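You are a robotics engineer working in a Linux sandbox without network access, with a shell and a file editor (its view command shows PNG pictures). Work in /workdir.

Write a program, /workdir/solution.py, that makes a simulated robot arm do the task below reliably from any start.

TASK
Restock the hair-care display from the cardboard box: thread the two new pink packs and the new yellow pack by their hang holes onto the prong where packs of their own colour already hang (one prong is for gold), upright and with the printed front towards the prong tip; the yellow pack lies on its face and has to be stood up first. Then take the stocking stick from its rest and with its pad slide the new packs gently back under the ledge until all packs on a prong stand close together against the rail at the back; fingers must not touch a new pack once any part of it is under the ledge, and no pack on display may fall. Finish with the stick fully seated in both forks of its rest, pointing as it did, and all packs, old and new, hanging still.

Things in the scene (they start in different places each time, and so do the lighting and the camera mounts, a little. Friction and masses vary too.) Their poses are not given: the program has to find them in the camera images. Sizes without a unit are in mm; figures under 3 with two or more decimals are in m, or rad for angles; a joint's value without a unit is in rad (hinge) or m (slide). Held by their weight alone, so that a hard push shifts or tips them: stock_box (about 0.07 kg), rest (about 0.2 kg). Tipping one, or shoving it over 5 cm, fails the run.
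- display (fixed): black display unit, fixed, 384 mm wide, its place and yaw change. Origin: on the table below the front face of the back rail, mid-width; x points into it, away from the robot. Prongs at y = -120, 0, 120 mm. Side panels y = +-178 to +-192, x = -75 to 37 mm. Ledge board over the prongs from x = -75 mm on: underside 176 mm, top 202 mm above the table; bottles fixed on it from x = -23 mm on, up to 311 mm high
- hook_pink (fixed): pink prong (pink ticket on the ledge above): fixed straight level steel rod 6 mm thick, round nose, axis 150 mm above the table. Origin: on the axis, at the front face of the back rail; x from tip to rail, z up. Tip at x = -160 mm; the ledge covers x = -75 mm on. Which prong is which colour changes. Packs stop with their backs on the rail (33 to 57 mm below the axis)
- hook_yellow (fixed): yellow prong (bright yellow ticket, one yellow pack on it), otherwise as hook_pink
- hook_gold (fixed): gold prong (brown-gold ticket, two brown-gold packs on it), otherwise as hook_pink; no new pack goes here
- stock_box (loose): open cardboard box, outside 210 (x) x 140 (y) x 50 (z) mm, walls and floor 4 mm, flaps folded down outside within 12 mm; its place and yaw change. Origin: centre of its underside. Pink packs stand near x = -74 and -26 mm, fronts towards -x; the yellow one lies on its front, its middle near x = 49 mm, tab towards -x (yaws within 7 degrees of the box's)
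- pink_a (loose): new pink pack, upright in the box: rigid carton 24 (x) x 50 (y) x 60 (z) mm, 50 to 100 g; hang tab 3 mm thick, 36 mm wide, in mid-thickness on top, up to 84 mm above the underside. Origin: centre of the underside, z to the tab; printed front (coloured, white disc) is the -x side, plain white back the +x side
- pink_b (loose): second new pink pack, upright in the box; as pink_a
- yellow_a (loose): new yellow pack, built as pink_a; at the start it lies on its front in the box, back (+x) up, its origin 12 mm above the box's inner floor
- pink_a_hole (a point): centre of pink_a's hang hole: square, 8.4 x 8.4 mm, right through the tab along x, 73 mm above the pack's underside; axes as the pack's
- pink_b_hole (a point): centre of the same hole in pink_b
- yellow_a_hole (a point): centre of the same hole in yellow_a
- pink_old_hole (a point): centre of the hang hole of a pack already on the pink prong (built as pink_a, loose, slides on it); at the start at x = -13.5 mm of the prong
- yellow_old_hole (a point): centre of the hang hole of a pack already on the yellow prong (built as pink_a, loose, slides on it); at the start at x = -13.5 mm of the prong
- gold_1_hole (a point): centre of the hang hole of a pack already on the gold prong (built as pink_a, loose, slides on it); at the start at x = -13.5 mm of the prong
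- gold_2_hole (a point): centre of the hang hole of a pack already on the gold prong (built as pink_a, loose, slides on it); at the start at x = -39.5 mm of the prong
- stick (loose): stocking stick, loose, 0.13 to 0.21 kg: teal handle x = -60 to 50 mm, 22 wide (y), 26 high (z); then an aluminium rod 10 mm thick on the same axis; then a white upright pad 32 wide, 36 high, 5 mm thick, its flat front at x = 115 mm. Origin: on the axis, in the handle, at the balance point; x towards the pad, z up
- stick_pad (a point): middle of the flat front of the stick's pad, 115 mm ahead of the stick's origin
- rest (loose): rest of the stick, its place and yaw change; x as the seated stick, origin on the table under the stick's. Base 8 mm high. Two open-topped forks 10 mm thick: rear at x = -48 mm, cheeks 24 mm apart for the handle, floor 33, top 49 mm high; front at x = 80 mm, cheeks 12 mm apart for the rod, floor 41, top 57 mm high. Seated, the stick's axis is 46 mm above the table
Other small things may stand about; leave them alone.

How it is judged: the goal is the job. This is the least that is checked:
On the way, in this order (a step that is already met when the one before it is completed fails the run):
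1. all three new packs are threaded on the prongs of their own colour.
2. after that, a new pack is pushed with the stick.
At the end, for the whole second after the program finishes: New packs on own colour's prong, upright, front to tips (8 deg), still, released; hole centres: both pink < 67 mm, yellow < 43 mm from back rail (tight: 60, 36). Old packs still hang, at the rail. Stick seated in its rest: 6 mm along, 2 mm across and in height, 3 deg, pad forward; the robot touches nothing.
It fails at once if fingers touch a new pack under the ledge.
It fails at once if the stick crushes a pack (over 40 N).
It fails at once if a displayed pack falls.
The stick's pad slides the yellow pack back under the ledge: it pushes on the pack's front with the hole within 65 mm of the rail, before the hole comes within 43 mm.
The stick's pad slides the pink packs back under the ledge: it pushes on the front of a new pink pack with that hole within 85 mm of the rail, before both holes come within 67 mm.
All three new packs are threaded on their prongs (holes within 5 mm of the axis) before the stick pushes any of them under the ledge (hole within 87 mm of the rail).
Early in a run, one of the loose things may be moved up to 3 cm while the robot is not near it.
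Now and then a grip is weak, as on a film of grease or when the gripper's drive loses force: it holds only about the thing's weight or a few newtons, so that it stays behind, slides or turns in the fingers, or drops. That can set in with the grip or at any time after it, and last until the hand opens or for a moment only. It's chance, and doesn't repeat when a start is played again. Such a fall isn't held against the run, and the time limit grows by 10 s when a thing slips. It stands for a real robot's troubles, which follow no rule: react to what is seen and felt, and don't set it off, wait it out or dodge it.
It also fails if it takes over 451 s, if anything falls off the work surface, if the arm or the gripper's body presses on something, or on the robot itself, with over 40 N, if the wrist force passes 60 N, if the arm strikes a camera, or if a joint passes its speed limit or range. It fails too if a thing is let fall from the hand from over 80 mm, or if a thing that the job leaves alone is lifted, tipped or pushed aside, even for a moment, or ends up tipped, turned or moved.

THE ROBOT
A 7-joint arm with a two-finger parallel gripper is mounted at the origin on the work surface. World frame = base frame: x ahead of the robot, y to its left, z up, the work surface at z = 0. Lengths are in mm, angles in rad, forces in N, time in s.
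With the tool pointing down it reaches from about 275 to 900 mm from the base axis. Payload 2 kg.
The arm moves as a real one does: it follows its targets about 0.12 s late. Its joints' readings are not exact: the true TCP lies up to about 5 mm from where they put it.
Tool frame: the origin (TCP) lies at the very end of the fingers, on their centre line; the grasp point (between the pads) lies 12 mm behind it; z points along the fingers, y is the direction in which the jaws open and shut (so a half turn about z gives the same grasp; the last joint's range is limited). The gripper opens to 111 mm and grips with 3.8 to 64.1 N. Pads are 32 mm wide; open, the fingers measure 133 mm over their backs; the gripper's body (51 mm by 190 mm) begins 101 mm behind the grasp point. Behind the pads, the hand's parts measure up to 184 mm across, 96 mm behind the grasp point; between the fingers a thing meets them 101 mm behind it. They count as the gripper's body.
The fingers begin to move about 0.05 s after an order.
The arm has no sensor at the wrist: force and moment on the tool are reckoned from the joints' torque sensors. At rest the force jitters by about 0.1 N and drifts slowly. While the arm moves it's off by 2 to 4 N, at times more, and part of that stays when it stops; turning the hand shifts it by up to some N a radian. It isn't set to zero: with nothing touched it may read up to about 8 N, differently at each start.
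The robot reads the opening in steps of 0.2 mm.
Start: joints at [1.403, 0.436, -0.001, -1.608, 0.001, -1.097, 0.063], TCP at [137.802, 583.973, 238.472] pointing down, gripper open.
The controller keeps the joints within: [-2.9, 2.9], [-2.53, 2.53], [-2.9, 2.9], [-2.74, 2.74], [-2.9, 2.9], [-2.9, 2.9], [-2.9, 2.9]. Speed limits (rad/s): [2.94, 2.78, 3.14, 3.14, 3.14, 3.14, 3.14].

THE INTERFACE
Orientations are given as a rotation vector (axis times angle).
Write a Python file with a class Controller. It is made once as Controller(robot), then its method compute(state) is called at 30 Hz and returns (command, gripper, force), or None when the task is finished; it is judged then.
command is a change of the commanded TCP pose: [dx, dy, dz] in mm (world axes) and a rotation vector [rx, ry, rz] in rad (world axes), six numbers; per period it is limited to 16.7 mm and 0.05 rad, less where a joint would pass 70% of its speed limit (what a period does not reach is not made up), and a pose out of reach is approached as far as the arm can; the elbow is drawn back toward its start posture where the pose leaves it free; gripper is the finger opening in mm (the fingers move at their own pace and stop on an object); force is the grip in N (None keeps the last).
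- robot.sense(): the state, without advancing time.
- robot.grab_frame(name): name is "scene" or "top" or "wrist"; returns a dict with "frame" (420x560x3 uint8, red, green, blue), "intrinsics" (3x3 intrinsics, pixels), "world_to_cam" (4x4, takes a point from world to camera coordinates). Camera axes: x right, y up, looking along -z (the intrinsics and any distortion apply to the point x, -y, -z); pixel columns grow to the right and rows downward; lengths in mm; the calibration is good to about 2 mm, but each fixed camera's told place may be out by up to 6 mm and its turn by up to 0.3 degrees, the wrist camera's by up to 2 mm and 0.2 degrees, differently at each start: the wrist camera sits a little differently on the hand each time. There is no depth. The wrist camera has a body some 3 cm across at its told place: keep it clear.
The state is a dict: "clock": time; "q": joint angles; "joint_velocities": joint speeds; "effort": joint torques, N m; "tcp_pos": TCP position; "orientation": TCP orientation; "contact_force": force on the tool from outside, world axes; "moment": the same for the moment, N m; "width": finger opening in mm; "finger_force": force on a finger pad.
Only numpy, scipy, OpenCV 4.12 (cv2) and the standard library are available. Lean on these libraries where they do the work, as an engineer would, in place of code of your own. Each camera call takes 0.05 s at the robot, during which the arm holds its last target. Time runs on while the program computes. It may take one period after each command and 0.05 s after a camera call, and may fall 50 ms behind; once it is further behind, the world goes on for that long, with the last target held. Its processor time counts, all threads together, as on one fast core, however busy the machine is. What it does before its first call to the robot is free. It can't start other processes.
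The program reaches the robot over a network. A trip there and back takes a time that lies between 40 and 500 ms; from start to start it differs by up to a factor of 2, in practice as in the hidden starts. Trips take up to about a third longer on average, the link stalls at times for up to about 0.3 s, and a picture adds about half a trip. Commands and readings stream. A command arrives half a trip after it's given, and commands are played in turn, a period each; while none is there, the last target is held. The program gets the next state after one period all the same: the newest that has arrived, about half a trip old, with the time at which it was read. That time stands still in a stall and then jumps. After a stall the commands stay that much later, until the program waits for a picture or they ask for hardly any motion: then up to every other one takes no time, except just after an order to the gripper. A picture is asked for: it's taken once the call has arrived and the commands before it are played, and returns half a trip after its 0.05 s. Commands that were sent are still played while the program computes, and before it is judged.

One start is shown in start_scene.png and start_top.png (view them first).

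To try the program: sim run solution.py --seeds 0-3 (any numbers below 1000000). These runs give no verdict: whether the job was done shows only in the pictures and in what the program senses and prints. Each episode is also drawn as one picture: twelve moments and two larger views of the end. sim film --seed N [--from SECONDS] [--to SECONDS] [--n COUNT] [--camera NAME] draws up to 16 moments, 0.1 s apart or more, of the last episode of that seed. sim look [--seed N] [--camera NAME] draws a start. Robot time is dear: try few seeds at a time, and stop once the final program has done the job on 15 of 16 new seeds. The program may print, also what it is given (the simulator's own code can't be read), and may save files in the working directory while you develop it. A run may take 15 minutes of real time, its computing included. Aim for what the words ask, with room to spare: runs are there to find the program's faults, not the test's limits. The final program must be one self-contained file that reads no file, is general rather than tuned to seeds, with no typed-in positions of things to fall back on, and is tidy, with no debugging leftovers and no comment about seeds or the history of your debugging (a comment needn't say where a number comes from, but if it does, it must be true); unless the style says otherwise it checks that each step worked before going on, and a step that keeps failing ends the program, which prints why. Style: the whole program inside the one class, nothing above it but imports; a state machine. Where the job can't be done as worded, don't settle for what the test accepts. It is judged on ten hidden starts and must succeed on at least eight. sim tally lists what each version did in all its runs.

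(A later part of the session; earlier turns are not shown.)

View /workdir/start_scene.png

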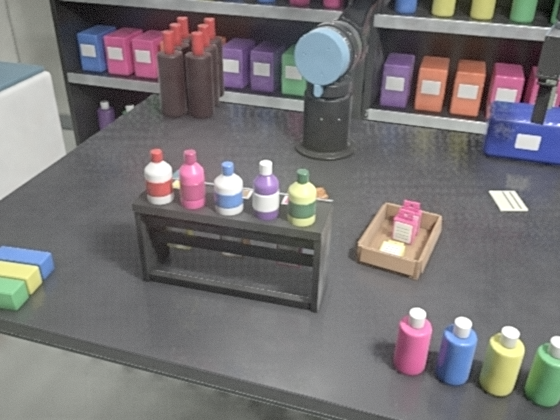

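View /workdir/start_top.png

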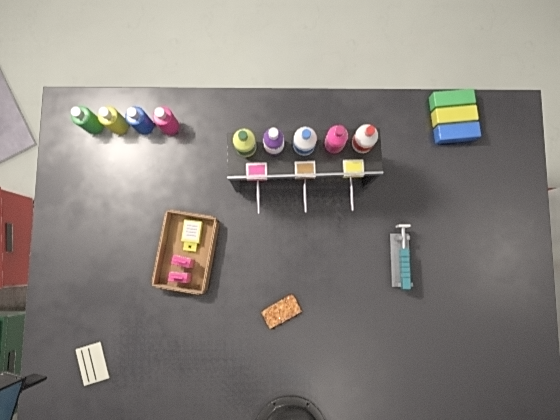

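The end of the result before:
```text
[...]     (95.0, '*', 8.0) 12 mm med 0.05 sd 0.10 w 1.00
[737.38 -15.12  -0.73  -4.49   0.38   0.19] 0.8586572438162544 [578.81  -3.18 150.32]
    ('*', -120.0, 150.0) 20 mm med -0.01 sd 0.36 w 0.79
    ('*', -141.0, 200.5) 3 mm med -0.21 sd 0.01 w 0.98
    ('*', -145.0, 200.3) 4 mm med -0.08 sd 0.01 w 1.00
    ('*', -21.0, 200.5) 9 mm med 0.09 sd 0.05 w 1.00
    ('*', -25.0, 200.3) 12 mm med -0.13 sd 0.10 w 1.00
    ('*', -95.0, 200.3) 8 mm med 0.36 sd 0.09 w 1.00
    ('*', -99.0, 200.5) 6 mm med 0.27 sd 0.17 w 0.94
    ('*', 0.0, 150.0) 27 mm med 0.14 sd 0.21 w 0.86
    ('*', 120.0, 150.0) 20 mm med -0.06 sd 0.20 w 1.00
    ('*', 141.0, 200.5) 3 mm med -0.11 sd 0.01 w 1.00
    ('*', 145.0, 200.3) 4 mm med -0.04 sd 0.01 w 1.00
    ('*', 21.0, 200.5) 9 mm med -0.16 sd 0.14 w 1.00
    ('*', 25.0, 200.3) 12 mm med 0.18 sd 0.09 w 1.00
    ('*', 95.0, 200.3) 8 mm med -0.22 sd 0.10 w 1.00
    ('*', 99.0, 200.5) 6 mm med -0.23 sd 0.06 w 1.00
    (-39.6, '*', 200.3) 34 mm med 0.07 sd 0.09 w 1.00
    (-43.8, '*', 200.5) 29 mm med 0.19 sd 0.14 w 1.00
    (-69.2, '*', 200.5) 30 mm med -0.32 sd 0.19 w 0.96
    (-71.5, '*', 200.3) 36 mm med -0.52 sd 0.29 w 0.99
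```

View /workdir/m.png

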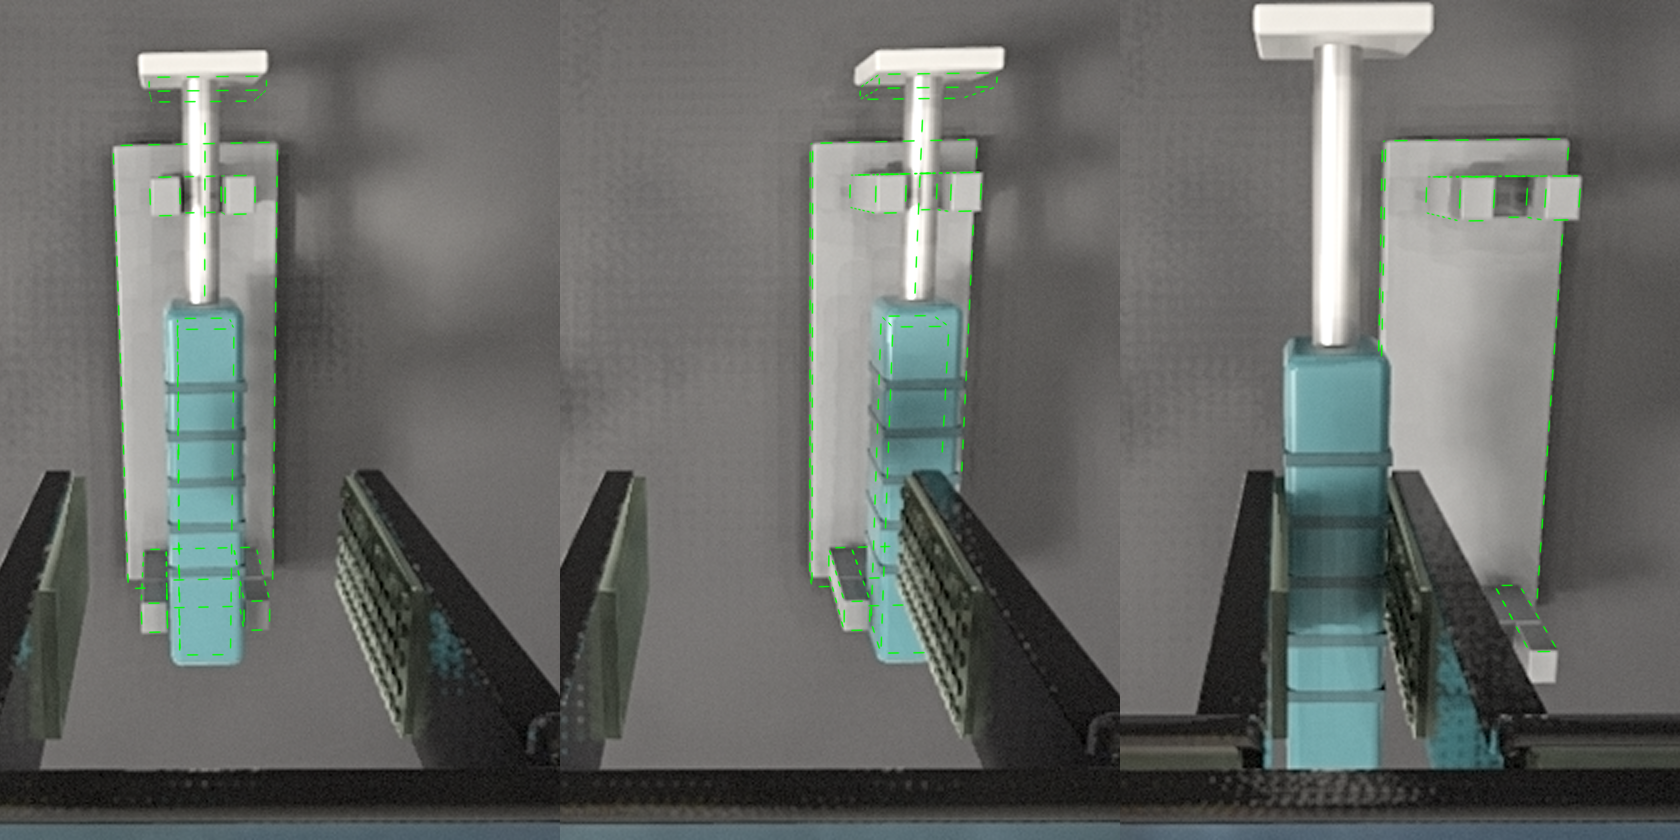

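```bash
cd /workdir; python3 - <<'E'
s=open('src/vision.py').read()
s=s.replace("cv2.Rodrigues(change[3:] * leeway[3:])","cv2.Rodrigues(change[3:6] * leeway[3:])")
s=s.replace("miss = misses(moved(change)) / tolerance","miss = (misses(moved(change)) + change[6] * bleed) / tolerance")
s=s.replace('''as_rotvec()] / leeway
''','''as_rotvec()] / leeway
        change = np.r_[change, 0]
''')
s=s.replace('''            edges = [self._find_edges(model, moved(change), view, radius,
                                      colour if radius > 3 else None, screens) for view in views]
''','''            border = colour if radius > 4 else None
            bleed = 1.5 if border else 0.0    # pixels by which a colour may over- or undershoot its edges
            edges = [self._find_edges(model, moved(change), view, radius, border, screens)
                     for view in views]
''')
open('src/vision.py','w').write(s)
s=open('src/models.py').read()
s=s.replace("level(-69.2, -43.8, y, 21, 200.5)","level(-69.5, -43.6, y, 21, 200.5)").replace("level(-71.5, -39.6","level(-72, -39.6")
open('src/models.py','w').write(s)
E
cat src/head0.py src/geom.py src/models.py src/vision.py > dev/v0.py; sed -i 's/(8,5,3,2,2)/(8,5,4,3,2)/g' dev/t4.py; python3 dev/t4.py | head -36; python3 dev/t1.py 2>&1 | grep -v -i -e gimbal -e 'def p6'
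```

```text
[ 477.4  -268.9    47.78   11.32    0.37    0.25] 0.8238095238095238
    ('*', -15.2, 17.2) 3 mm med -0.04 sd 0.16 w 1.00
    ('*', -8.0, -10.0) 13 mm med -0.11 sd 0.44 w 0.94
    ('*', -8.0, 10.0) 30 mm med -0.05 sd 0.54 w 0.97
    ('*', 0.0, 0.0) 27 mm med -0.12 sd 0.46 w 0.92
    ('*', 15.2, 17.2) 3 mm med 0.05 sd 0.08 w 1.00
    ('*', 8.0, -10.0) 12 mm med 0.49 sd 0.44 w 0.90
    ('*', 8.0, 10.0) 31 mm med -0.13 sd 0.59 w 0.95
    (110.8, '*', -17.2) 13 mm med -0.00 sd 0.48 w 0.96
    (110.8, -15.2, '*') 12 mm med 0.01 sd 0.30 w 1.00
    (110.8, 15.2, '*') 11 mm med 0.10 sd 0.09 w 1.00
    (114.2, '*', 17.2) 16 mm med 0.02 sd 0.05 w 1.00
    (114.2, -15.2, '*') 4 mm med 0.67 sd 0.87 w 1.00
    (114.2, 15.2, '*') 4 mm med 0.35 sd 0.10 w 1.00
    (47.0, '*', -10.0) 8 mm med -0.94 sd 0.54 w 0.95
    (47.0, -8.0, '*') 6 mm med 0.20 sd 0.19 w 0.96
    (47.0, 8.0, '*') 6 mm med -0.51 sd 0.53 w 0.97
s0 [ 477.24 -268.71   49.09   11.28    0.47    0.29] 0.875
sL [ 477.07 -268.71   50.65   11.65    0.26    0.56] 0.78
sR [ 477.27 -269.11   49.01   11.3     0.38    0.05] 0.8431372549019608
s1 [ 477.2  -269.04   49.53   11.33    0.33    0.27] 0.8679245283018868
s2 [ 477.38 -269.13   47.71   11.22    0.3     0.46] 0.813953488372093
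s3 [ 477.19 -269.08   46.8    10.54    0.06    0.2 ] 0.7777777777777778
[  -2.83   -0.16  -11.08   -1.32   -0.47 -179.73]
s3 [  -3.12    0.07   -9.33   -0.58    0.21 -179.88] 0.8
s4 [  -3.09    0.04   -9.48   -0.57    0.08 -179.87] 0.8222222222222222
s5 [  -3.12   -0.2   -11.09   -0.47   -0.27 -179.73] 0.8604651162790697
s6 [  -3.04   -0.26  -11.64   -0.47   -0.52 -179.55] 0.8604651162790697
s7 [  -3.09    0.04   -9.56   -0.57    0.08 -179.86] 0.8444444444444444
s8 [  -3.11    0.07   -9.26   -0.59    0.17 -179.84] 0.7777777777777778
[ 477.24 -268.52    0.39   11.3     0.31    0.36] 0.8622754491017964
    ('*', -12.0, 49.0) 3 mm med 0.45 sd 0.31 w 0.99
    ('*', -14.0, 57.0) 4 mm med 0.13 sd 0.13 w 1.00
    ('*', -26.0, 0.0) 19 mm med -0.02 sd 0.15 w 1.00
    ('*', -26.0, 8.0) 50 mm med 0.01 sd 0.21 w 0.98
    ('*', -6.0, 41.0) 3 mm med -0.35 sd 0.89 w 1.00
['bA', 'bB', 'bL', 'bR', 'bF', 'g0'] [433.86 316.61   3.3    1.2    0.23  -0.01] 0.8551959114139693 0.79360425 0.08263015747070312
['bL', 'bR'] [434.15 316.65   4.36   1.22   0.44  -0.17] 0.8222222222222222 0.8056702 0.028516292572021484
['bB', 'g0'] [433.86 316.6    2.89   0.96   0.14   0.11] 0.9121951219512195 0.8318063 0.025638341903686523
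['bB'] [433.74 316.73   2.44   1.05   0.11   0.03] 0.9811320754716981 0.8508734 0.01728367805480957
['bL'] [433.99 316.41   2.84   1.41   0.23  -0.18] 0.8617021276595744 0.7979994 0.018862247467041016
['bR'] [433.61 316.91   2.73   1.26   0.12  -0.05] 0.9058823529411765 0.8249288 0.018680095672607422
['g0'] [434.11 316.58   3.51   0.75   0.21   0.19] 0.8888888888888888 0.8164106 0.020847797393798828
H [ -0.3    0.96  30.47  -1.19  -0.32 179.98]
g0 [  -0.08    1.     30.23   -0.82   -0.34 -179.82] [  0.35   1.21 -42.77] 0.8787878787878788 0.8167517
g1 [   0.11   -0.04   30.49   -0.76   -0.27 -179.93] [  0.46   0.05 -42.51] 0.8585858585858586 0.79388493
g2 [  0.06   0.04  30.4   -0.8   -0.35 179.97] [  0.51  -0.01 -42.6 ] 0.8080808080808081 0.8739819
pG [ -0.07   0.04  30.18  -0.65  -0.53 179.98] [  0.6    0.01 -42.81] 0.8888888888888888 0.9262494
p0 [   0.03   -0.11   30.69   -0.45   -0.29 -179.85] [  0.41   0.08 -42.31] 0.8383838383838383 0.92372215
pL [   0.06   -0.07   30.62   -0.49   -0.3  -179.88] [  0.44   0.08 -42.37] 0.8585858585858586 0.9204814
p1 [   0.05   -0.08   30.67   -0.65   -0.25 -179.89] [  0.37   0.06 -42.33] 0.8282828282828283 0.9261094
pR [   0.1    -0.09   30.85   -0.64   -0.18 -179.86] [  0.33   0.08 -42.15] 0.8282828282828283 0.9265728
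p2 [   0.02   -0.06   30.62   -0.58   -0.3  -179.92] [  0.41   0.03 -42.38] 0.8585858585858586 0.9241117
pU [   0.01   -0.04   30.2    -0.66   -0.5  -179.95] [  0.64   0.01 -42.8 ] 0.8585858585858586 0.9232835
pUF [  -5.42   -0.12   30.29   -0.22   -6.43 -179.96] [  2.76  -0.1  -42.25] 0.8584905660377359 0.9415941
p3 [  -5.57   -0.18   30.66   -0.13   -6.41 -179.93] [  2.58  -0.1  -41.88] 0.8207547169811321 0.9521526
p4 [  -5.43   -0.13   30.7    -0.13   -6.31 -179.96] [  2.59  -0.09 -41.86] 0.7641509433962265 0.9501396
p5 [ -5.51  -0.09  30.6   -0.1   -6.4  179.99] [  2.62  -0.12 -41.94] 0.7641509433962265 0.9335814
put [  -7.5    -0.12   29.72   -0.51   -0.49 -179.68] [ -6.87   0.29 -43.28] 0.7951807228915663 0.92225397
[598.4  305.71  14.14  12.79 -89.02 -15.27] 0.8943089430894309 0.894948
[597.91 306.42  12.98   3.66 -89.66  -5.91] 1.0 0.89962834
[598.83 304.54  12.5  -10.5  -89.8    8.22] 0.9894736842105263 0.8905742
[599.77 302.97  11.38   0.99 -89.81  -3.39] 0.9285714285714286 0.87902266
[729.68 -18.03  70.42  -3.4   -0.15   0.31] 0.6130952380952381
```

```bash
cd /workdir; cat > dev/k5.py <<'E'
import sys; sys.path.insert(0,'dev')
from arm import *
np.set_printoptions(precision=2,suppress=True,linewidth=160)
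W=np.array([0,.01,.04,.03,.033,.025,0])
def step(q,p,R):
    for it in range(2):
        pp,RR,J,_=fk(q)
        e=np.r_[(p-pp)/1000,cv2.Rodrigues(R@RR.T)[0].ravel()]
        Ji=J.T@np.linalg.inv(J@J.T+1e-5*np.eye(6))
        dq=Ji@e
        if it==0: dq+=(np.eye(7)-Ji@J)@((Q0-q)*W)
        q=np.clip(q+dq,-LIM,LIM)
    return q
def ori(y,t): return (Rot.from_euler('ZYX',[y,-t,180],degrees=True)).as_matrix()
def run(ws,pr=True):
    q=Q0.copy();a=np.array([137.8,584,238.5,76.7,0])
    for w in ws:
        w=np.array(w,float);T=max(1.875*np.linalg.norm(w[:3]-a[:3])/250,1.875*np.radians(np.linalg.norm(w[3:]-a[3:]))/.7,.5);n=int(T*30)
        u=np.arange(1,n+1)/n;u=10*u**3-15*u**4+6*u**5;sp=0;mx=np.zeros(7)
        for k in u:
            x=a+(w-a)*k;q2=step(q,x[:3],ori(*x[3:]));sp=max(sp,(np.abs(q2-q)*30/VM).max());q=q2;mx=np.maximum(mx,np.abs(q))
        a=w
        if pr: print(w,q,'speed %.2f'%sp,'margin %.2f'%(LIM-mx).min(),'elbow',fk(q)[3][3].round(),'wrist',fk(q)[3][5].round())
for bx,by,yaw in[(500,320,0),(470,290,12),(530,340,-12),(470,290,-12)]:
  for t in (35,45):
    c,s=np.cos(np.radians(yaw)),np.sin(np.radians(yaw));P=lambda x,z:[bx+c*x,by+s*x,z]
    print(bx,by,yaw,t)
    run([P(20,130)+[yaw,0],P(40,90)+[yaw,t],P(65,20)+[yaw,t],P(65,90)+[yaw,t],P(-40,110)+[yaw,t-90],P(-40,35)+[yaw,t-90],P(-40,130)+[yaw,t-90],P(-40,130)+[yaw,0]])
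print('inspect')
run([[500,0,130,0,0],[520,0,180,4,40],[500,0,130,0,0],[480,-260,130,0,0]])
run([[500,120,130,0,0],[520,120,180,17,40],[520,-120,180,-9,40],[500,-120,130,0,0],[480,-260,130,0,0]])
E
python3 dev/k5.py
```

```text
500 320 0 35
[520. 320. 130.   0.   0.] [ 0.69  0.59 -0.12 -1.66  0.08 -0.89  0.54] speed 0.13 margin 1.00 elbow [213. 193. 751.] wrist [520. 320. 485.]
[540. 320.  90.   0.  35.] [ 1.32  0.82 -0.67 -2.04 -0.04  0.    0.96] speed 0.33 margin 0.70 elbow [ 61. 349. 703.] wrist [336. 320. 381.]
[565. 320.  20.   0.  35.] [ 1.22  0.95 -0.6  -2.01  0.04  0.12  0.91] speed 0.17 margin 0.70 elbow [113. 390. 649.] wrist [361. 320. 311.]
[565. 320.  90.   0.  35.] [ 1.26  0.82 -0.65 -1.99  0.03 -0.02  0.85] speed 0.18 margin 0.73 elbow [ 83. 346. 702.] wrist [361. 320. 381.]
[460. 320. 110.   0. -55.] [ 0.32  1.05  0.27 -1.11  0.23 -1.85  0.52] speed 0.27 margin 0.75 elbow [439. 160. 555.] wrist [751. 320. 314.]
[460. 320.  35.   0. -55.] [ 0.32  1.14  0.27 -1.1   0.2  -1.77  0.5 ] speed 0.12 margin 1.05 elbow [460. 167. 508.] wrist [751. 320. 239.]
[460. 320. 130.   0. -55.] [ 0.32  1.02  0.27 -1.11  0.24 -1.88  0.54] speed 0.12 margin 1.02 elbow [434. 157. 566.] wrist [751. 320. 334.]
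[460. 320. 130.   0.   0.] [ 0.7   0.5  -0.04 -1.82  0.02 -0.82  0.65] speed 0.25 margin 0.92 elbow [184. 171. 772.] wrist [460. 320. 485.]
500 320 0 45
[520. 320. 130.   0.   0.] [ 0.69  0.59 -0.12 -1.66  0.08 -0.89  0.54] speed 0.13 margin 1.00 elbow [213. 193. 751.] wrist [520. 320. 485.]
[540. 320.  90.   0.  45.] [ 1.48  1.01 -0.81 -2.1   0.14  0.2   0.97] speed 0.34 margin 0.64 elbow [  0. 418. 638.] wrist [289. 320. 341.]
[565. 320.  20.   0.  45.] [ 1.38  1.13 -0.72 -2.06  0.22  0.31  0.93] speed 0.16 margin 0.64 elbow [ 55. 452. 581.] wrist [314. 320. 271.]
[565. 320.  90.   0.  45.] [ 1.41  0.99 -0.78 -2.05  0.2   0.18  0.86] speed 0.18 margin 0.68 elbow [ 30. 411. 644.] wrist [314. 320. 341.]
[460. 320. 110.   0. -45.] [ 0.36  0.93  0.21 -1.23  0.21 -1.68  0.49] speed 0.28 margin 0.69 elbow [401. 166. 609.] wrist [711. 320. 361.]
[460. 320.  35.   0. -45.] [ 0.36  1.03  0.21 -1.24  0.19 -1.58  0.47] speed 0.12 margin 1.22 elbow [426. 175. 567.] wrist [711. 320. 286.]
[460. 320. 130.   0. -45.] [ 0.36  0.91  0.22 -1.23  0.21 -1.7   0.5 ] speed 0.11 margin 1.20 elbow [396. 162. 618.] wrist [711. 320. 381.]
[460. 320. 130.   0.   0.] [ 0.7   0.5  -0.04 -1.82  0.02 -0.82  0.65] speed 0.25 margin 0.92 elbow [184. 171. 772.] wrist [460. 320. 485.]
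470 290 12 35
[489.56 294.16 130.    12.     0.  ] [ 0.7   0.54 -0.13 -1.77  0.09 -0.84  0.32] speed 0.13 margin 0.93 elbow [192. 178. 766.] wrist [490. 294. 485.]
[509.13 298.32  90.    12.    35.  ] [ 1.2   0.68 -0.54 -2.19  0.1   0.17  0.54] speed 0.38 margin 0.55 elbow [ 88. 290. 742.] wrist [310. 256. 381.]
[533.58 303.51  20.    12.    35.  ] [ 1.07  0.82 -0.43 -2.16  0.15  0.3   0.49] speed 0.18 margin 0.55 elbow [157. 330. 691.] wrist [334. 261. 311.]
[533.58 303.51  90.    12.    35.  ] [ 1.13  0.68 -0.5  -2.13  0.16  0.14  0.44] speed 0.20 margin 0.58 elbow [110. 284. 741.] wrist [334. 261. 381.]
[430.87 281.68 110.    12.   -55.  ] [ 0.4   1.02  0.19 -1.19  0.15 -1.85  0.34] speed 0.29 margin 0.61 elbow [416. 189. 574.] wrist [716. 342. 314.]
[430.87 281.68  35.    12.   -55.  ] [ 0.4   1.11  0.19 -1.19  0.12 -1.76  0.32] speed 0.12 margin 1.05 elbow [438. 198. 527.] wrist [716. 342. 239.]
[430.87 281.68 130.    12.   -55.  ] [ 0.4   0.99  0.19 -1.19  0.15 -1.88  0.35] speed 0.12 margin 1.02 elbow [410. 186. 585.] wrist [716. 342. 334.]
[430.87 281.68 130.    12.     0.  ] [ 0.7   0.44 -0.06 -1.93  0.03 -0.77  0.41] speed 0.26 margin 0.81 elbow [162. 151. 787.] wrist [431. 282. 485.]
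470 290 12 45
[489.56 294.16 130.    12.     0.  ] [ 0.7   0.54 -0.13 -1.77  0.09 -0.84  0.32] speed 0.13 margin 0.93 elbow [192. 178. 766.] wrist [490. 294. 485.]
[509.13 298.32  90.    12.    45.  ] [ 1.3   0.8  -0.59 -2.28  0.27  0.46  0.51] speed 0.39 margin 0.46 elbow [ 69. 342. 707.] wrist [263. 246. 341.]
[533.58 303.51  20.    12.    45.  ] [ 1.16  0.93 -0.45 -2.24  0.29  0.59  0.49] speed 0.18 margin 0.46 elbow [142. 378. 650.] wrist [288. 251. 271.]
[533.58 303.51  90.    12.    45.  ] [ 1.22  0.77 -0.53 -2.23  0.31  0.43  0.4 ] speed 0.21 margin 0.50 elbow [ 96. 328. 713.] wrist [288. 251. 341.]
[430.87 281.68 110.    12.   -45.  ] [ 0.43  0.9   0.13 -1.32  0.14 -1.67  0.31] speed 0.31 margin 0.51 elbow [377. 189. 626.] wrist [677. 334. 361.]
[430.87 281.68  35.    12.   -45.  ] [ 0.43  1.    0.14 -1.33  0.12 -1.57  0.3 ] speed 0.12 margin 1.23 elbow [404. 199. 584.] wrist [677. 334. 286.]
[430.87 281.68 130.    12.   -45.  ] [ 0.43  0.88  0.15 -1.32  0.14 -1.7   0.32] speed 0.12 margin 1.20 elbow [372. 183. 636.] wrist [677. 334. 381.]
[430.87 281.68 130.    12.     0.  ] [ 0.7   0.44 -0.06 -1.93  0.03 -0.77  0.41] speed 0.26 margin 0.81 elbow [162. 151. 787.] wrist [431. 282. 485.]
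530 340 -12 35
[549.56 335.84 130.   -12.     0.  ] [ 0.67  0.64 -0.1  -1.57  0.07 -0.93  0.76] speed 0.12 margin 1.04 elbow [234. 201. 736.] wrist [550. 336. 485.]
[569.13 331.68  90.   -12.    35.  ] [ 1.31  0.88 -0.68 -1.9  -0.2  -0.19  1.31] speed 0.29 margin 0.83 elbow [ 69. 371. 681.] wrist [370. 374. 381.]
[593.58 326.49  20.   -12.    35.  ] [ 1.25  1.02 -0.65 -1.88 -0.14 -0.07  1.29] speed 0.17 margin 0.84 elbow [109. 413. 623.] wrist [394. 369. 311.]
[593.58 326.49  90.   -12.    35.  ] [ 1.26  0.89 -0.67 -1.86 -0.15 -0.2   1.23] speed 0.18 margin 0.86 elbow [ 89. 371. 677.] wrist [394. 369. 381.]
[490.87 348.32 110.   -12.   -55.  ] [ 0.24  1.06  0.33 -1.07  0.3  -1.8   0.69] speed 0.24 margin 0.88 elbow [456. 129. 544.] wrist [776. 288. 314.]
[490.87 348.32  35.   -12.   -55.  ] [ 0.24  1.16  0.33 -1.06  0.27 -1.73  0.65] speed 0.12 margin 1.10 elbow [475. 134. 498.] wrist [776. 288. 239.]
[490.87 348.32 130.   -12.   -55.  ] [ 0.24  1.03  0.34 -1.06  0.31 -1.82  0.7 ] speed 0.12 margin 1.08 elbow [450. 126. 555.] wrist [776. 288. 334.]
[490.87 348.32 130.   -12.     0.  ] [ 0.69  0.56 -0.02 -1.71  0.01 -0.87  0.88] speed 0.22 margin 1.03 elbow [206. 187. 757.] wrist [491. 348. 485.]
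530 340 -12 45
[549.56 335.84 130.   -12.     0.  ] [ 0.67  0.64 -0.1  -1.57  0.07 -0.93  0.76] speed 0.12 margin 1.04 elbow [234. 201. 736.] wrist [550. 336. 485.]
[569.13 331.68  90.   -12.    45.  ] [ 1.5   1.1  -0.87 -1.95 -0.1  -0.04  1.4 ] speed 0.32 margin 0.79 elbow [ -7. 444. 602.] wrist [323. 384. 341.]
[593.58 326.49  20.   -12.    45.  ] [ 1.43  1.23 -0.83 -1.91 -0.01  0.06  1.38] speed 0.17 margin 0.79 elbow [ 32. 479. 538.] wrist [348. 379. 271.]
[593.58 326.49  90.   -12.    45.  ] [ 1.44  1.1  -0.86 -1.91 -0.02 -0.04  1.3 ] speed 0.18 margin 0.83 elbow [ 18. 444. 602.] wrist [348. 379. 341.]
[490.87 348.32 110.   -12.   -45.  ] [ 0.29  0.95  0.27 -1.18  0.27 -1.64  0.66] speed 0.24 margin 0.83 elbow [419. 140. 598.] wrist [737. 296. 361.]
[490.87 348.32  35.   -12.   -45.  ] [ 0.29  1.04  0.27 -1.19  0.25 -1.55  0.62] speed 0.12 margin 1.26 elbow [443. 148. 556.] wrist [737. 296. 286.]
[490.87 348.32 130.   -12.   -45.  ] [ 0.29  0.93  0.28 -1.18  0.28 -1.67  0.67] speed 0.11 margin 1.23 elbow [414. 137. 607.] wrist [737. 296. 381.]
[490.87 348.32 130.   -12.     0.  ] [ 0.69  0.56 -0.02 -1.71  0.01 -0.87  0.88] speed 0.23 margin 1.03 elbow [206. 187. 757.] wrist [491. 348. 485.]
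470 290 -12 35
[489.56 285.84 130.   -12.     0.  ] [ 0.69  0.53 -0.14 -1.78  0.1  -0.84  0.72] speed 0.11 margin 0.93 elbow [191. 176. 768.] wrist [490. 286. 485.]
[509.13 281.68  90.   -12.    35.  ] [ 1.42  0.86 -0.75 -2.08 -0.12 -0.08  1.27] speed 0.34 margin 0.66 elbow [ 24. 366. 693.] wrist [310. 324. 381.]
[533.58 276.49  20.   -12.    35.  ] [ 1.32  1.   -0.69 -2.06 -0.04  0.05  1.23] speed 0.18 margin 0.66 elbow [ 74. 413. 634.] wrist [334. 319. 311.]
[533.58 276.49  90.   -12.    35.  ] [ 1.36  0.86 -0.74 -2.04 -0.04 -0.09  1.16] speed 0.19 margin 0.68 elbow [ 47. 366. 691.] wrist [334. 319. 381.]
[430.87 298.32 110.   -12.   -55.  ] [ 0.22  0.95  0.26 -1.33  0.33 -1.68  0.57] speed 0.24 margin 0.70 elbow [427. 110. 599.] wrist [716. 238. 314.]
[430.87 298.32  35.   -12.   -55.  ] [ 0.22  1.05  0.26 -1.32  0.3  -1.59  0.54] speed 0.13 margin 1.22 elbow [454. 116. 552.] wrist [716. 238. 239.]
[430.87 298.32 130.   -12.   -55.  ] [ 0.22  0.92  0.27 -1.33  0.33 -1.7   0.58] speed 0.13 margin 1.20 elbow [420. 107. 610.] wrist [716. 238. 334.]
[430.87 298.32 130.   -12.     0.  ] [ 0.72  0.45 -0.05 -1.91  0.03 -0.78  0.86] speed 0.22 margin 0.83 elbow [163. 158. 785.] wrist [431. 298. 485.]
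470 290 -12 45
[489.56 285.84 130.   -12.     0.  ] [ 0.69  0.53 -0.14 -1.78  0.1  -0.84  0.72] speed 0.11 margin 0.93 elbow [191. 176. 768.] wrist [490. 286. 485.]
[509.13 281.68  90.   -12.    45.  ] [ 1.59  1.08 -0.9  -2.12  0.02  0.06  1.34] speed 0.37 margin 0.62 elbow [-50. 437. 609.] wrist [263. 334. 341.]
[533.58 276.49  20.   -12.    45.  ] [ 1.5   1.21 -0.82 -2.09  0.11  0.18  1.3 ] speed 0.17 margin 0.62 elbow [ -2. 477. 545.] wrist [288. 329. 271.]
[533.58 276.49  90.   -12.    45.  ] [ 1.53  1.07 -0.88 -2.09  0.09  0.06  1.22] speed 0.19 margin 0.65 elbow [-21. 437. 612.] wrist [288. 329. 341.]
[430.87 298.32 110.   -12.   -45.  ] [ 0.28  0.84  0.2  -1.43  0.31 -1.53  0.56] speed 0.28 margin 0.65 elbow [386. 124. 647.] wrist [677. 246. 361.]
[430.87 298.32  35.   -12.   -45.  ] [ 0.27  0.95  0.21 -1.44  0.29 -1.42  0.52] speed 0.13 margin 1.30 elbow [418. 132. 603.] wrist [677. 246. 286.]
[430.87 298.32 130.   -12.   -45.  ] [ 0.27  0.82  0.22 -1.43  0.3  -1.55  0.57] speed 0.12 margin 1.30 elbow [379. 119. 657.] wrist [677. 246. 381.]
[430.87 298.32 130.   -12.     0.  ] [ 0.72  0.45 -0.05 -1.91  0.03 -0.78  0.86] speed 0.22 margin 0.83 elbow [163. 158. 784.] wrist [431. 298. 485.]
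inspect
[500.   0. 130.   0.   0.] [ 0.19  0.44 -0.15 -1.94  0.09 -0.76 -0.01] speed 0.18 margin 0.68 elbow [209.  54. 790.] wrist [500.   0. 485.]
[520.   0. 180.   4.  40.] [ 0.01  0.17  0.07 -2.48  0.08  0.21 -0.08] speed 0.30 margin 0.26 elbow [ 94.  13. 827.] wrist [292. -16. 452.]
[500.   0. 130.   0.   0.] [ 0.15  0.43 -0.09 -1.96  0.05 -0.76  0.02] speed 0.30 margin 0.26 elbow [208.  43. 791.] wrist [500.   0. 485.]
[ 480. -260.  130.    0.    0.] [-0.38  0.49 -0.07 -1.85  0.04 -0.81 -0.47] speed 0.17 margin 0.78 elbow [230. -78. 777.] wrist [ 480. -260.  485.]
[500. 120. 130.   0.   0.] [ 0.43  0.46 -0.15 -1.91  0.1  -0.78  0.22] speed 0.16 margin 0.77 elbow [199. 105. 786.] wrist [500. 120. 485.]
[520. 120. 180.  17.  40.] [ 0.35  0.21 -0.05 -2.45 -0.05  0.22  0.05] speed 0.30 margin 0.29 elbow [ 97.  48. 825.] wrist [302.  53. 452.]
[ 520. -120.  180.   -9.   40.] [-0.11  0.21 -0.05 -2.45 -0.05  0.22  0.05] speed 0.15 margin 0.27 elbow [108.   1. 825.] wrist [294. -84. 452.]
[ 500. -120.  130.    0.    0.] [-0.25  0.41  0.12 -1.97 -0.07 -0.77 -0.1 ] speed 0.31 margin 0.29 elbow [213. -42. 789.] wrist [ 500. -120.  485.]
[ 480. -260.  130.    0.    0.] [-0.45  0.47  0.03 -1.87 -0.02 -0.8  -0.41] speed 0.17 margin 0.77 elbow [221. -93. 778.] wrist [ 480. -260.  485.]
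```

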